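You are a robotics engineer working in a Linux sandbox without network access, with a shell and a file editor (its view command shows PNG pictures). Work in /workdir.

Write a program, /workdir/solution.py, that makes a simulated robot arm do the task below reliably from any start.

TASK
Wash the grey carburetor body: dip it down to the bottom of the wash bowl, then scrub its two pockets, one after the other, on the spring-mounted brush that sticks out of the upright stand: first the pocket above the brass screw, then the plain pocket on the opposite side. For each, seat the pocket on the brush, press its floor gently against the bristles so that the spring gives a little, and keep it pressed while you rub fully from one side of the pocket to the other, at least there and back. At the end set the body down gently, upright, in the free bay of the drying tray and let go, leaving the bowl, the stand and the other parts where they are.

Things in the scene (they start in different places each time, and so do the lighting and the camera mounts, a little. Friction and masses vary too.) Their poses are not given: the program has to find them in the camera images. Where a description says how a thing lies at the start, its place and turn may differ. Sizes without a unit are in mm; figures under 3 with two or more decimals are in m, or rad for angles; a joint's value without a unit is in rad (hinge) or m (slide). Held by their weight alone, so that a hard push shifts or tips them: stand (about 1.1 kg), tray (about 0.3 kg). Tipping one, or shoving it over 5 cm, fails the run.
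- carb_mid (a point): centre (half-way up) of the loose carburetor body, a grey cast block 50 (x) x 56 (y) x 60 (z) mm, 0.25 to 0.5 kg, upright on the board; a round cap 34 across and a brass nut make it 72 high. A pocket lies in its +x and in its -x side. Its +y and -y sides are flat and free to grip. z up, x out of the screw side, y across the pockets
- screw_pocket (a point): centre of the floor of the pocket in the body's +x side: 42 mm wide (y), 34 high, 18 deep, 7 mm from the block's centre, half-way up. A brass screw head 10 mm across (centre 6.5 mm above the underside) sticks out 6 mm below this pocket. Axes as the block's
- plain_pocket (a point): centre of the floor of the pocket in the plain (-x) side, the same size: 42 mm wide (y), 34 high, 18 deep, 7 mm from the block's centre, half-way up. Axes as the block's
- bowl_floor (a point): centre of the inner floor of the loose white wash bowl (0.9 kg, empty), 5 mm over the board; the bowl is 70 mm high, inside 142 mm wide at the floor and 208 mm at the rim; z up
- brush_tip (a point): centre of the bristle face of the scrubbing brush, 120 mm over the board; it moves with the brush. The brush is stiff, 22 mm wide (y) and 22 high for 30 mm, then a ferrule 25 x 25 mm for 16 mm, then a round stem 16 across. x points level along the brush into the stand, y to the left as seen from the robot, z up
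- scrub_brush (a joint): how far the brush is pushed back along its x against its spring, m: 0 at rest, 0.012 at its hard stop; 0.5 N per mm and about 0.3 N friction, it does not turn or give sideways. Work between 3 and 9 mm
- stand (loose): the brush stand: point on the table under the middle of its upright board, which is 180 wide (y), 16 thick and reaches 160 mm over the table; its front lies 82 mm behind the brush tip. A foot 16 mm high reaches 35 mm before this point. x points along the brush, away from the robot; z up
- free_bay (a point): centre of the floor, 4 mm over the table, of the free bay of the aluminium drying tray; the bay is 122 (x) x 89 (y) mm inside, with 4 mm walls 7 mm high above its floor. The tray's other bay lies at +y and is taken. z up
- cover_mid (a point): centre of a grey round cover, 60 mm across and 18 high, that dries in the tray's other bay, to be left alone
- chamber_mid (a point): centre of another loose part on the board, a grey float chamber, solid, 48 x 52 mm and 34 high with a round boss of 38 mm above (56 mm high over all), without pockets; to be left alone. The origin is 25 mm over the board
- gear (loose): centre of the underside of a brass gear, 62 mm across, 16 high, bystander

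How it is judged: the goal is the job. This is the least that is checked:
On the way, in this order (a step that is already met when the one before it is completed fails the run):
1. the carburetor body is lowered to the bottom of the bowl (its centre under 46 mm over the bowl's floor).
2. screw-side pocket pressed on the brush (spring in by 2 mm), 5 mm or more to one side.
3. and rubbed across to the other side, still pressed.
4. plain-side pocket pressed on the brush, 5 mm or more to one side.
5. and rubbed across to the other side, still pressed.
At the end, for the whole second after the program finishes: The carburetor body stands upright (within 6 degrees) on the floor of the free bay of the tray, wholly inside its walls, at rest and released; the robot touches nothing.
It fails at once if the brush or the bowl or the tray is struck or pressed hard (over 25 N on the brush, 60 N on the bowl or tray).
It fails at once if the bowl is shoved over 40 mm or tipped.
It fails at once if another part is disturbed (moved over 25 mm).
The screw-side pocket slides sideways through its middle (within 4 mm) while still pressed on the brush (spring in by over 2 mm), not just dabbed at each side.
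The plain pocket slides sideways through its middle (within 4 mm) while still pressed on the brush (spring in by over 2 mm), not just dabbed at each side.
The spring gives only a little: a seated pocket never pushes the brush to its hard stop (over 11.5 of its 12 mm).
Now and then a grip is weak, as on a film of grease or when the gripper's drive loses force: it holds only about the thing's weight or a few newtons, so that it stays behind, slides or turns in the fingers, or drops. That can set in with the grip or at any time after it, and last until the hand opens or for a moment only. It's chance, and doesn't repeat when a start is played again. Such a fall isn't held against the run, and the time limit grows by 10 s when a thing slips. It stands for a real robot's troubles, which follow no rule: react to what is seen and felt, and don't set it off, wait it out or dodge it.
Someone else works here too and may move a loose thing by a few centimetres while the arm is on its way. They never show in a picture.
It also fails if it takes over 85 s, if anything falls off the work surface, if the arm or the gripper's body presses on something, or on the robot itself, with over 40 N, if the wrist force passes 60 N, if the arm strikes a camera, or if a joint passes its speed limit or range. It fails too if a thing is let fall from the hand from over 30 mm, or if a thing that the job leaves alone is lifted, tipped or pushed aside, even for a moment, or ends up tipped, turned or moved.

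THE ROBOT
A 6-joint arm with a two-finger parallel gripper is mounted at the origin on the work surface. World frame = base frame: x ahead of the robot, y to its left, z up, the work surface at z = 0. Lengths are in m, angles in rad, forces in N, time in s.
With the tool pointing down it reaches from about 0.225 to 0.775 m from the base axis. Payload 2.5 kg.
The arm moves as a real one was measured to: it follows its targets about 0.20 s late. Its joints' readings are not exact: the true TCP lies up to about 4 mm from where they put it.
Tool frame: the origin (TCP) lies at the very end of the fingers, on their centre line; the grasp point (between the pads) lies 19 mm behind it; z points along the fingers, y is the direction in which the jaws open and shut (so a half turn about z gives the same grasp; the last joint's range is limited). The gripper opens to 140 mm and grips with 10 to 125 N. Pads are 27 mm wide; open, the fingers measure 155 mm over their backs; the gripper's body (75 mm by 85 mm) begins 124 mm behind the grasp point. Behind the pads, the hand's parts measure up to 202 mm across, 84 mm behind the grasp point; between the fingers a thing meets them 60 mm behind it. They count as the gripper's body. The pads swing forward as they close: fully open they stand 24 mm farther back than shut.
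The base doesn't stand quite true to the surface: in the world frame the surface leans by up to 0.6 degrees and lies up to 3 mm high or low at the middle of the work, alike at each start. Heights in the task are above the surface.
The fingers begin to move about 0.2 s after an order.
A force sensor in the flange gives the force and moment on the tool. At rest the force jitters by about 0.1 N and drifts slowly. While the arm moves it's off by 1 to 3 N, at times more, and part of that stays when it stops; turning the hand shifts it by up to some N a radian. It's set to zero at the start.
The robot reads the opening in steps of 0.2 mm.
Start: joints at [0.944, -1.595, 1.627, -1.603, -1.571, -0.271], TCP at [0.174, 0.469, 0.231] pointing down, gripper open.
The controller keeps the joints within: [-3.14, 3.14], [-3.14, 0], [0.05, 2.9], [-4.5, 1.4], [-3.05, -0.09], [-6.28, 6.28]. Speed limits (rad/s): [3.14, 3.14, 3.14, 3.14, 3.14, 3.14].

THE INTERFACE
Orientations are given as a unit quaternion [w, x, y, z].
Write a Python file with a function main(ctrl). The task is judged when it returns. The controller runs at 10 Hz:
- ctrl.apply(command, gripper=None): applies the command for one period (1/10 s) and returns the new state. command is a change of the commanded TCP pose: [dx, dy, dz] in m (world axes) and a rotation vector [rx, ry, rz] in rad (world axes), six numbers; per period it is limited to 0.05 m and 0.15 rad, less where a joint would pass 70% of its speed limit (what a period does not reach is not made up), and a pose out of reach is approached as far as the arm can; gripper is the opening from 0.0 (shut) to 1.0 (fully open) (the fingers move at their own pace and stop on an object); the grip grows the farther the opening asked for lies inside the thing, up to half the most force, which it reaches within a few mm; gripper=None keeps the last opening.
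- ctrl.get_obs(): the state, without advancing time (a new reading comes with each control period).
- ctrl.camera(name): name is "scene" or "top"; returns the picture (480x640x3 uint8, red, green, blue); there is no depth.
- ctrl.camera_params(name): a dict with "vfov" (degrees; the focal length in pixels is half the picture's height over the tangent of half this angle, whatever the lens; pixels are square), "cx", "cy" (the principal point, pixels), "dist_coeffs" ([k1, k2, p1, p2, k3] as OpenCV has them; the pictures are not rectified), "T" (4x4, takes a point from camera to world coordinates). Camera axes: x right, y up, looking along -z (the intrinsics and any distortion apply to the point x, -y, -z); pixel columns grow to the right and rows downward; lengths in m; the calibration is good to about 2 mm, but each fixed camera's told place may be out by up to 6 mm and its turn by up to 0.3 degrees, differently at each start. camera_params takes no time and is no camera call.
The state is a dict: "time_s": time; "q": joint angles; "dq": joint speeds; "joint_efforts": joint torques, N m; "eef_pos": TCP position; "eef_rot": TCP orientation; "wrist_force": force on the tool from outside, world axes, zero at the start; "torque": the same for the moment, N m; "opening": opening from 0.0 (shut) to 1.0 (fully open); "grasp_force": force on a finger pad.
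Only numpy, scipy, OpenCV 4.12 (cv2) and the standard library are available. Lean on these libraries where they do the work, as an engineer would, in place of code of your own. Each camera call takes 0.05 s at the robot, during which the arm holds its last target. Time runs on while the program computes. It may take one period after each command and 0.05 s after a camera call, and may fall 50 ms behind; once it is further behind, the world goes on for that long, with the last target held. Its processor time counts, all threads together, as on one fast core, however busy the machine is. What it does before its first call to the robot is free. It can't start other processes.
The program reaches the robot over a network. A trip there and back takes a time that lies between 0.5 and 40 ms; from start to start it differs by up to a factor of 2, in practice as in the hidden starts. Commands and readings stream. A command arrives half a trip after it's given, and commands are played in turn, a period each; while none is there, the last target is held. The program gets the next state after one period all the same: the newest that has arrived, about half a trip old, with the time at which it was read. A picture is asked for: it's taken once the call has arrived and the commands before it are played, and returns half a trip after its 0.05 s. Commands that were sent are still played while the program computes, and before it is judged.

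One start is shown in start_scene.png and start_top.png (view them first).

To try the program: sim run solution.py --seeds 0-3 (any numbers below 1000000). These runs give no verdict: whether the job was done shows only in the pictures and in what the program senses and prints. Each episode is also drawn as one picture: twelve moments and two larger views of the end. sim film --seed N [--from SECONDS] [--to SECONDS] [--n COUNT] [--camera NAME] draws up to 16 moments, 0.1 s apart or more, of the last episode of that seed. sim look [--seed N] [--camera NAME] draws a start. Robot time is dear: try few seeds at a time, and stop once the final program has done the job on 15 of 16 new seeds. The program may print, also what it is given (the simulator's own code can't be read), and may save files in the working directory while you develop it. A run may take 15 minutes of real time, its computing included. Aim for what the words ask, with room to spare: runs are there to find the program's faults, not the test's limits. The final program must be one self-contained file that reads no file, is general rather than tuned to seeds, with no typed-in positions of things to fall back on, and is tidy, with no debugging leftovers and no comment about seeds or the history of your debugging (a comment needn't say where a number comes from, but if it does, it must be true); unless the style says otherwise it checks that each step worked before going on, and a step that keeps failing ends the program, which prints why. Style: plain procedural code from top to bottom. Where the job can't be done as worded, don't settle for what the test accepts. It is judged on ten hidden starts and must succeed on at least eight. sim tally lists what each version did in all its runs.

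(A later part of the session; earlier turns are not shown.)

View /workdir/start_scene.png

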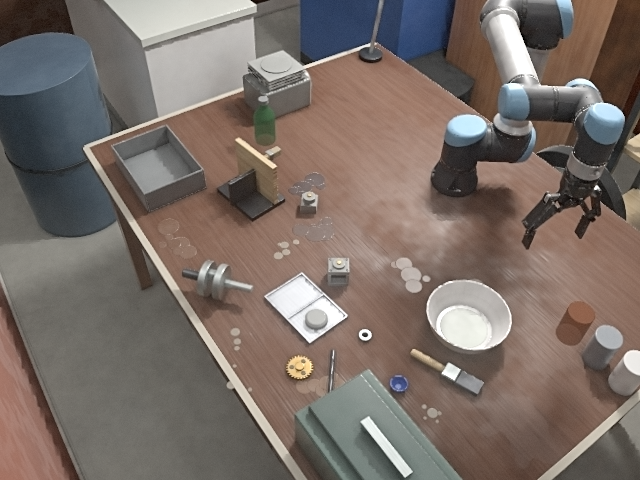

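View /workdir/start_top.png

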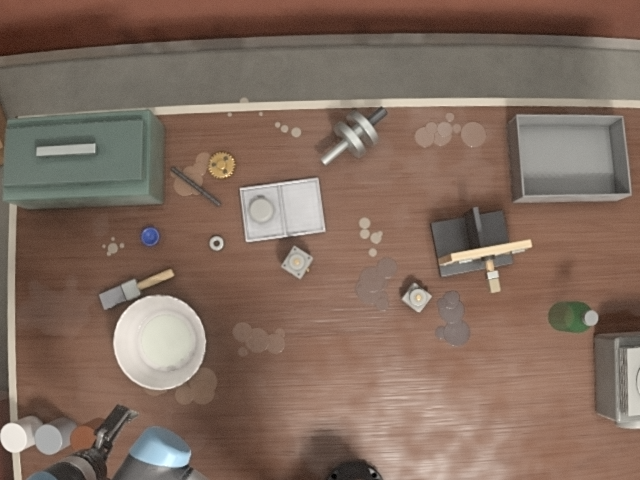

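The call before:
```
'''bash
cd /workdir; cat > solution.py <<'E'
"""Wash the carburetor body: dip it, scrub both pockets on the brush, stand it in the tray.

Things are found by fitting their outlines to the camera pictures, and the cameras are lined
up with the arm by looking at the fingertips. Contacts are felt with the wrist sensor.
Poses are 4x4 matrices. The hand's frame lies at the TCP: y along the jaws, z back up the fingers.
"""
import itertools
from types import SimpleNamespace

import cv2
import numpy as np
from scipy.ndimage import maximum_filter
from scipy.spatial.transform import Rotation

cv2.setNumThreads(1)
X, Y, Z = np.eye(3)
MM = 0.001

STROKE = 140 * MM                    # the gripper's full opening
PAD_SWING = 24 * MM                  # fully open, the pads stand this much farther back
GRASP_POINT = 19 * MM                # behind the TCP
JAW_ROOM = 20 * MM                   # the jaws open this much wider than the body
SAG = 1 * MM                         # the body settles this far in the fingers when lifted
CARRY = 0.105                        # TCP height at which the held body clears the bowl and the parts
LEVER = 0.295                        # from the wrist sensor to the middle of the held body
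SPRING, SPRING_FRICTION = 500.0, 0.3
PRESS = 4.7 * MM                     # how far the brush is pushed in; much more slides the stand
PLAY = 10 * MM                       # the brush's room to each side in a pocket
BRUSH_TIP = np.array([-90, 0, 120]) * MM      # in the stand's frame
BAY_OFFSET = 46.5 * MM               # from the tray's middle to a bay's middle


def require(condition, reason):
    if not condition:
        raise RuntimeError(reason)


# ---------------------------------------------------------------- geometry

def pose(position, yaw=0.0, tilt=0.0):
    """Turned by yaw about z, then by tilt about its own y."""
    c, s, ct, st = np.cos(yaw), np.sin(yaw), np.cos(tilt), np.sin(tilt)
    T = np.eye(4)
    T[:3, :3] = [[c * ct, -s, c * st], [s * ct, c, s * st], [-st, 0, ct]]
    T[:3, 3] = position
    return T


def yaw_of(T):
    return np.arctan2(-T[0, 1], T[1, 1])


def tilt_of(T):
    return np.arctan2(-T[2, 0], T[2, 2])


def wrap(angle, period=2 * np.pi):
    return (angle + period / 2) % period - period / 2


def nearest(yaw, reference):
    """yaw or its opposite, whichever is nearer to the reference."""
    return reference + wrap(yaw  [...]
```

View /workdir/z.png

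```text
0325 survey [0.64 0.6 0.46 0.33 0.09] [ 4.8 -4.5] body [0.43 0.43 0.29 0.26] [0.416 0.126 0.03 ] -28 chamber 0.43 screw 9.0 rel [-120. 383.] ch 241 room 75 t 2.9 0.0 
0560 survey [0.62 0.56 0.46 0.3 0.12] [12. 10.5] body [0.41 0.39 0.26 0.25] [0.459 0.044 0.03 ] 77 chamber 0.41 screw -4.8 rel [ 5. 303.] ch 170 room 1000 t 2.6 0.0 
0640 survey [0.63 0.59 0.46 0.28 0.1 ] [12.6 7.2] body [0.4 0.39 0.27 0.24] [ 0.525 -0.21 0.03 ] -75 chamber 0.44 screw 1.1 rel [-125. 75.] ch 254 room 36 t 2.6 0.0 
0934 survey [0.58 0.56 0.43 0.29 0.1 ] [9. 8.1] body [0.43 0.42 0.32 0.26] [ 0.579 -0.028 0.03 ] 58 chamber 0.46 screw -2.3 rel [ 44. 169.] ch 223 room 26 t 2.7 0.0 
0973 survey [0.63 0.59 0.5 0.29 0.14] [ 1.2 -12.9] body [0.48 0.46 0.35 0.22] [0.532 0.005 0.03 ] -59 chamber 0.48 screw -6.2 rel [-76. 192.] ch 240 room 1000 t 2.6 0.0 
1219 survey [0.61 0.53 0.45 0.25 0.12] [-7.5 2.4] body [0.47 0.46 0.29 0.24] [0.425 0.106 0.03 ] -25 chamber 0.45 screw -2.3 rel [-178. 417.] ch 261 room 1000 t 2.5 0.0 
1365 survey [0.63 0.59 0.45 0.32 0.07] [-4.2 -7.8] body [0.44 0.43 0.27 0.22] [0.582 0.002 0.03 ] 26 chamber 0.41 screw -3.4 rel [ -7. 217.] ch 206 room 59 t 2.5 0.0 
1789 survey [0.64 0.59 0.46 0.33 0.09] [ 3.3 -0.3] body [0.43 0.41 0.29 0.24] [ 0.413 -0.147 0.03 ] 38 chamber 0.44 screw -1.8 rel [-119. 190.] ch 116 room 69 t 2.2 0.0 
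1811 survey [0.6 0.56 0.46 0.27 0.09] [-0.9 -2.7] body [0.43 0.41 0.31 0.22] [ 0.463 -0.186 0.03 ] 8 chamber 0.45 screw -5.0 rel [-94. 86.] ch 206 room 4 shuffle 0.056 -30 22 [ 0.38 -0.26 0.03] 0 0.025 t 1.6 0.2 
1841 survey [0.62 0.6 0.45 0.32 0.1 ] [ 1.2 18. ] body [0.42 0.41 0.28 0.23] [ 0.426 -0.084 0.03 ] -66 chamber 0.38 screw 2.1 rel [-101. 165.] ch 172 room 45 t 1.6 0.0 
2579 survey [0.62 0.57 0.43 0.28 0.12] [-3.3 -3. ] body [0.45 0.43 0.25 0.24] [0.541 0.088 0.03 ] 64 chamber 0.38 screw 2.7 rel [ -9. 388.] ch 238 room 26 t 1.6 0.0 
2760 survey [0.62 0.58 0.46 0.28 0.1 ] [-13.8 -16.8] body [0.45 0.44 0.28 0.25] [ 0.475 -0.036 0.03 ] 24 chamber 0.44 screw 6.1 rel [-136. 213.] ch 159 room 1000 t 1.6 0.0 
3333 survey [0.62 0.58 0.48 0.29 0.1 ] [-1.5 11.7] body [0.44 0.43 0.25 0.23] [0.506 0.009 0.03 ] -89 chamber 0.42 screw 3.8 rel [-46. 242.] ch 218 room 13 t 1.6 0.0 
3381 survey [0.6 0.59 0.46 0.3 0.09] [-7.8 -3.9] body [0.46 0.45 0.32 0.2 ] [ 0.382 -0.217 0.03 ] 63 chamber 0.45 screw -2.0 rel [-183. 45.] ch 245 room 29 t 1.6 0.0 
3567 survey [0.62 0.59 0.48 0.34 0.12] [ -6.3 -14.1] body [0.46 0.44 0.33 0.23] [0.431 0.055 0.03 ] 50 chamber 0.47 screw -4.1 rel [-139. 331.] ch 208 room 1000 t 1.6 0.0 
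3622 survey [0.63 0.59 0.47 0.26 0.11] [ 2.7 13.8] body [0.44 0.44 0.28 0.24] [ 0.404 -0.199 0.03 ] -94 chamber 0.46 screw 1.5 rel [-136. 114.] ch 252 room 59 t 1.6 0.0 
3716 survey [0.58 0.54 0.45 0.26 0.11] [-1.5 6. ] body [0.45 0.43 0.25 0.25] [ 0.573 -0.017 0.03 ] -34 chamber 0.39 screw 3.0 rel [ 44. 204.] ch 218 room 29 t 1.6 0.0 
3777 survey [0.63 0.56 0.46 0.31 0.11] [ 5.7 -8.7] body [0.43 0.4 0.3 0.26] [ 0.469 -0.135 0.03 ] -71 chamber 0.45 screw 1.7 rel [-140. 53.] ch 106 room 22 t 1.6 0.0 
3964 survey [0.62 0.55 0.44 0.27 0.13] [-9.6 0.9] body [0.46 0.44 0.28 0.25] [ 0.529 -0.045 0.03 ] 62 chamber 0.44 screw -1.2 rel [-45. 191.] ch 106 room 13 t 1.6 0.0 
3965 survey [0.64 0.58 0.47 0.26 0.1 ] [-0.9 0.6] body [0.42 0.4 0.32 0.25] [ 0.548 -0.274 0.03 ] 66 chamber 0.48 screw 2.5 rel [-120. -60.] ch 307 room 25 t 1.5 0.0 
4619 survey [0.6 0.52 0.47 0.26 0.11] [6.3 5.4] body [0.46 0.45 0.28 0.25] [ 0.523 -0.004 0.03 ] -3 chamber 0.44 screw -7.4 rel [-34. 300.] ch 138 room 34 t 1.6 0.0 
4634 survey [0.64 0.61 0.47 0.33 0.09] [-10.8 0. ] body [0.48 0.46 0.33 0.26] [ 0.487 -0.065 0.03 ] -44 chamber 0.46 screw -5.4 rel [-87. 236.] ch 132 room 52 t 1.6 0.0 
5209 survey [0.64 0.58 0.46 0.36 0.08] [-2.4 9. ] body [0.44 0.43 0.32 0.21] [ 0.509 -0.071 0.03 ] -74 chamber 0.41 screw -2.3 rel [-73. 156.] ch 152 room 39 t 1.5 0.0 
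5224 survey [0.62 0.57 0.45 0.35 0.11] [-2.4 8.4] body [0.41 0.4 0.27 0.25] [ 0.465 -0.092 0.03 ] 57 chamber 0.43 screw 5.5 rel [-96. 176.] ch 115 room 47 t 1.8 0.0 
5595 survey [0.56 0.54 0.44 0.24 0.09] [ 1.5 -3.3] body [0.45 0.43 0.27 0.26] [0.539 0.025 0.03 ] -62 chamber 0.41 screw 1.3 rel [-10. 342.] ch 242 room 34 t 1.6 0.0 
6319 survey [0.6 0.58 0.41 0.3 0.11] [-7.8 -1.8] body [0.45 0.44 0.25 0.24] [ 0.49 -0.047 0.03 ] 177 chamber 0.4 screw 1.9 rel [-123. 166.] ch 130 room 47 t 1.6 0.0 
6608 survey [0.6 0.56 0.47 0.3 0.11] [-11.1 -5.4] body [0.45 0.45 0.27 0.22] [0.524 0.02 0.03 ] 56 chamber 0.44 screw 4.0 rel [-30. 205.] ch 230 room 48 t 1.6 0.0 
6931 survey [0.64 0.63 0.48 0.33 0.12] [-3.6 3. ] body [0.46 0.44 0.29 0.25] [ 0.456 -0.152 0.03 ] 93 chamber 0.47 screw 5.1 rel [-134. 103.] ch 162 room 51 t 1.7 0.0 
7339 survey [0.63 0.58 0.47 0.27 0.12] [ 0. -17.4] body [0.46 0.44 0.27 0.22] [ 0.457 -0.056 0.03 ] -77 chamber 0.44 screw 1.8 rel [-214. 124.] ch 90 room 29 t 1.6 0.0 
7741 survey [0.6 0.56 0.44 0.25 0.09] [ -1.5 -10.8] body [0.43 0.41 0.27 0.26] [ 0.515 -0.063 0.03 ] 80 chamber 0.4 screw -2.1 rel [ -2. 209.] ch 128 room 71 t 1.6 0.0 
7893 survey [0.62 0.55 0.43 0.25 0.1 ] [-8.1 -1.8] body [0.41 0.39 0.3 0.22] [0.455 0.031 0.03 ] 83 chamber 0.43 screw -4.4 rel [-106. 276.] ch 160 room 1000 t 1.7 0.0 
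7898 survey [0.55 0.54 0.46 0.26 0.1 ] [ 2.1 -6. ] body [0.46 0.45 0.25 0.24] [0.421 0.123 0.03 ] 61 chamber 0.41 screw -3.4 rel [-215. 334.] ch 310 room 1000 t 2.5 0.0 
8275 survey [0.63 0.58 0.46 0.31 0.12] [ 3.9 -11.7] body [0.44 0.43 0.25 0.25] [ 0.467 -0.257 0.03 ] 34 chamber 0.39 screw 4.2 rel [-156. 56.] ch 296 room 22 t 2.5 0.0 
8281 survey [0.59 0.56 0.45 0.27 0.09] [ 5.1 10.8] body [0.46 0.44 0.25 0.22] [0.482 0.051 0.03 ] 28 chamber 0.42 screw -5.0 rel [-21. 307.] ch 200 room 1000 t 2.1 0.0 
8468 survey [0.62 0.57 0.46 0.23 0.11] [-6.3 -4.2] body [0.42 0.41 0.27 0.23] [ 0.375 -0.205 0.03 ] 19 chamber 0.4 screw 4.7 rel [-181. 111.] ch 215 room 1000 t 2.6 0.0 
8737 survey [0.61 0.56 0.46 0.24 0.12] [ 1.5 14.1] body [0.45 0.44 0.3 0.22] [0.463 0.09 0.03 ] 8 chamber 0.43 screw 4.8 rel [ 4. 397.] ch 266 room 76 t 2.6 0.0 
8758 survey [0.63 0.6 0.44 0.36 0.11] [-11.4 9.6] body [0.45 0.42 0.28 0.27] [ 0.487 -0.043 0.03 ] -52 chamber 0.44 screw -2.5 rel [-133. 180.] ch 110 room 56 t 1.6 0.0 
8936 survey [0.64 0.57 0.45 0.35 0.1 ] [-2.1 2.4] body [0.42 0.4 0.28 0.24] [0.488 0.068 0.03 ] -21 chamber 0.38 screw -5.0 rel [-29. 334.] ch 269 room 1000 t 1.6 0.0 
9141 survey [0.63 0.59 0.43 0.25 0.11] [-7.2 7.5] body [0.44 0.42 0.27 0.24] [ 0.46 -0.222 0.03 ] 21 chamber 0.41 screw -1.9 rel [-164. -12.] ch 107 room 24 t 1.6 0.0 
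9973 survey [0.65 0.59 0.49 0.3 0.11] [4.2 7.8] body [0.44 0.44 0.28 0.25] [ 0.502 -0.058 0.03 ] -70 chamber 0.44 screw 1.9 rel [-75. 175.] ch 108 room 30 t 1.7 0.0 
6242 survey [0.64 0.6 0.47 0.28 0.12] [ 2.7 -2.7] body [0.39 0.38 0.26 0.23] [ 0.46 -0.186 0.03 ] -88 chamber 0.41 screw 1.6 rel [-125. 2.] ch 195 room 0 shuffle 0.05 -15 31 [ 0.4 -0.2 0.03] 0 0.025 t 1.7 0.2 
7774 survey [0.62 0.57 0.39 0.27 0.1 ] [5.1 3.3] body [0.37 0.35 0.24 0.23] [ 0.502 -0.223 0.03 ] -94 chamber 0.42 screw 1.6 rel [-99. -17.] ch 282 room 0 shuffle 0.05 -45 29 [ 0.42 -0.28 0.03] 0 0.025 t 1.6 0.2 
0180 survey [0.62 0.58 0.46 0.32 0.1 ] [-8.4 -5.1] body [0.38 0.37 0.28 0.25] [ 0.417 -0.233 0.03 ] 78 chamber 0.42 screw 4.2 rel [-141. 43.] ch 251 room 0 shuffle 0.056 30 24 [ 0.36 -0.24 0.03] 0 0.025 t 1.6 0.1 
7493 survey [0.64 0.59 0.48 0.31 0.12] [ 7.5 16.5] body [0.41 0.39 0.31 0.26] [ 0.475 -0.207 0.03 ] 8 chamber 0.44 screw -7.4 rel [-93. -47.] ch 238 room 0 shuffle 0.056 -30 19 [ 0.38 -0.2 0.03] 0 0.025 t 1.5 0.2 
4690 survey [0.58 0.54 0.44 0.26 0.11] [13.8 -5.4] body [0.42 0.42 0.23 0.22] [ 0.424 -0.066 0.03 ] -77 chamber 0.4 screw 1.8 rel [-104. 258.] ch 98 room 29 t 1.5 0.0 
8924 survey [0.62 0.57 0.44 0.36 0.1 ] [0. 0.9] body [0.4 0.39 0.31 0.23] [ 0.51 -0.275 0.03 ] -30 chamber 0.42 screw 1.6 rel [-134. -13.] ch 301 room 0 shuffle 0.056 -30 31 [ 0.46 -0.3 0.03] 0 0.025 t 1.6 0.2
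```

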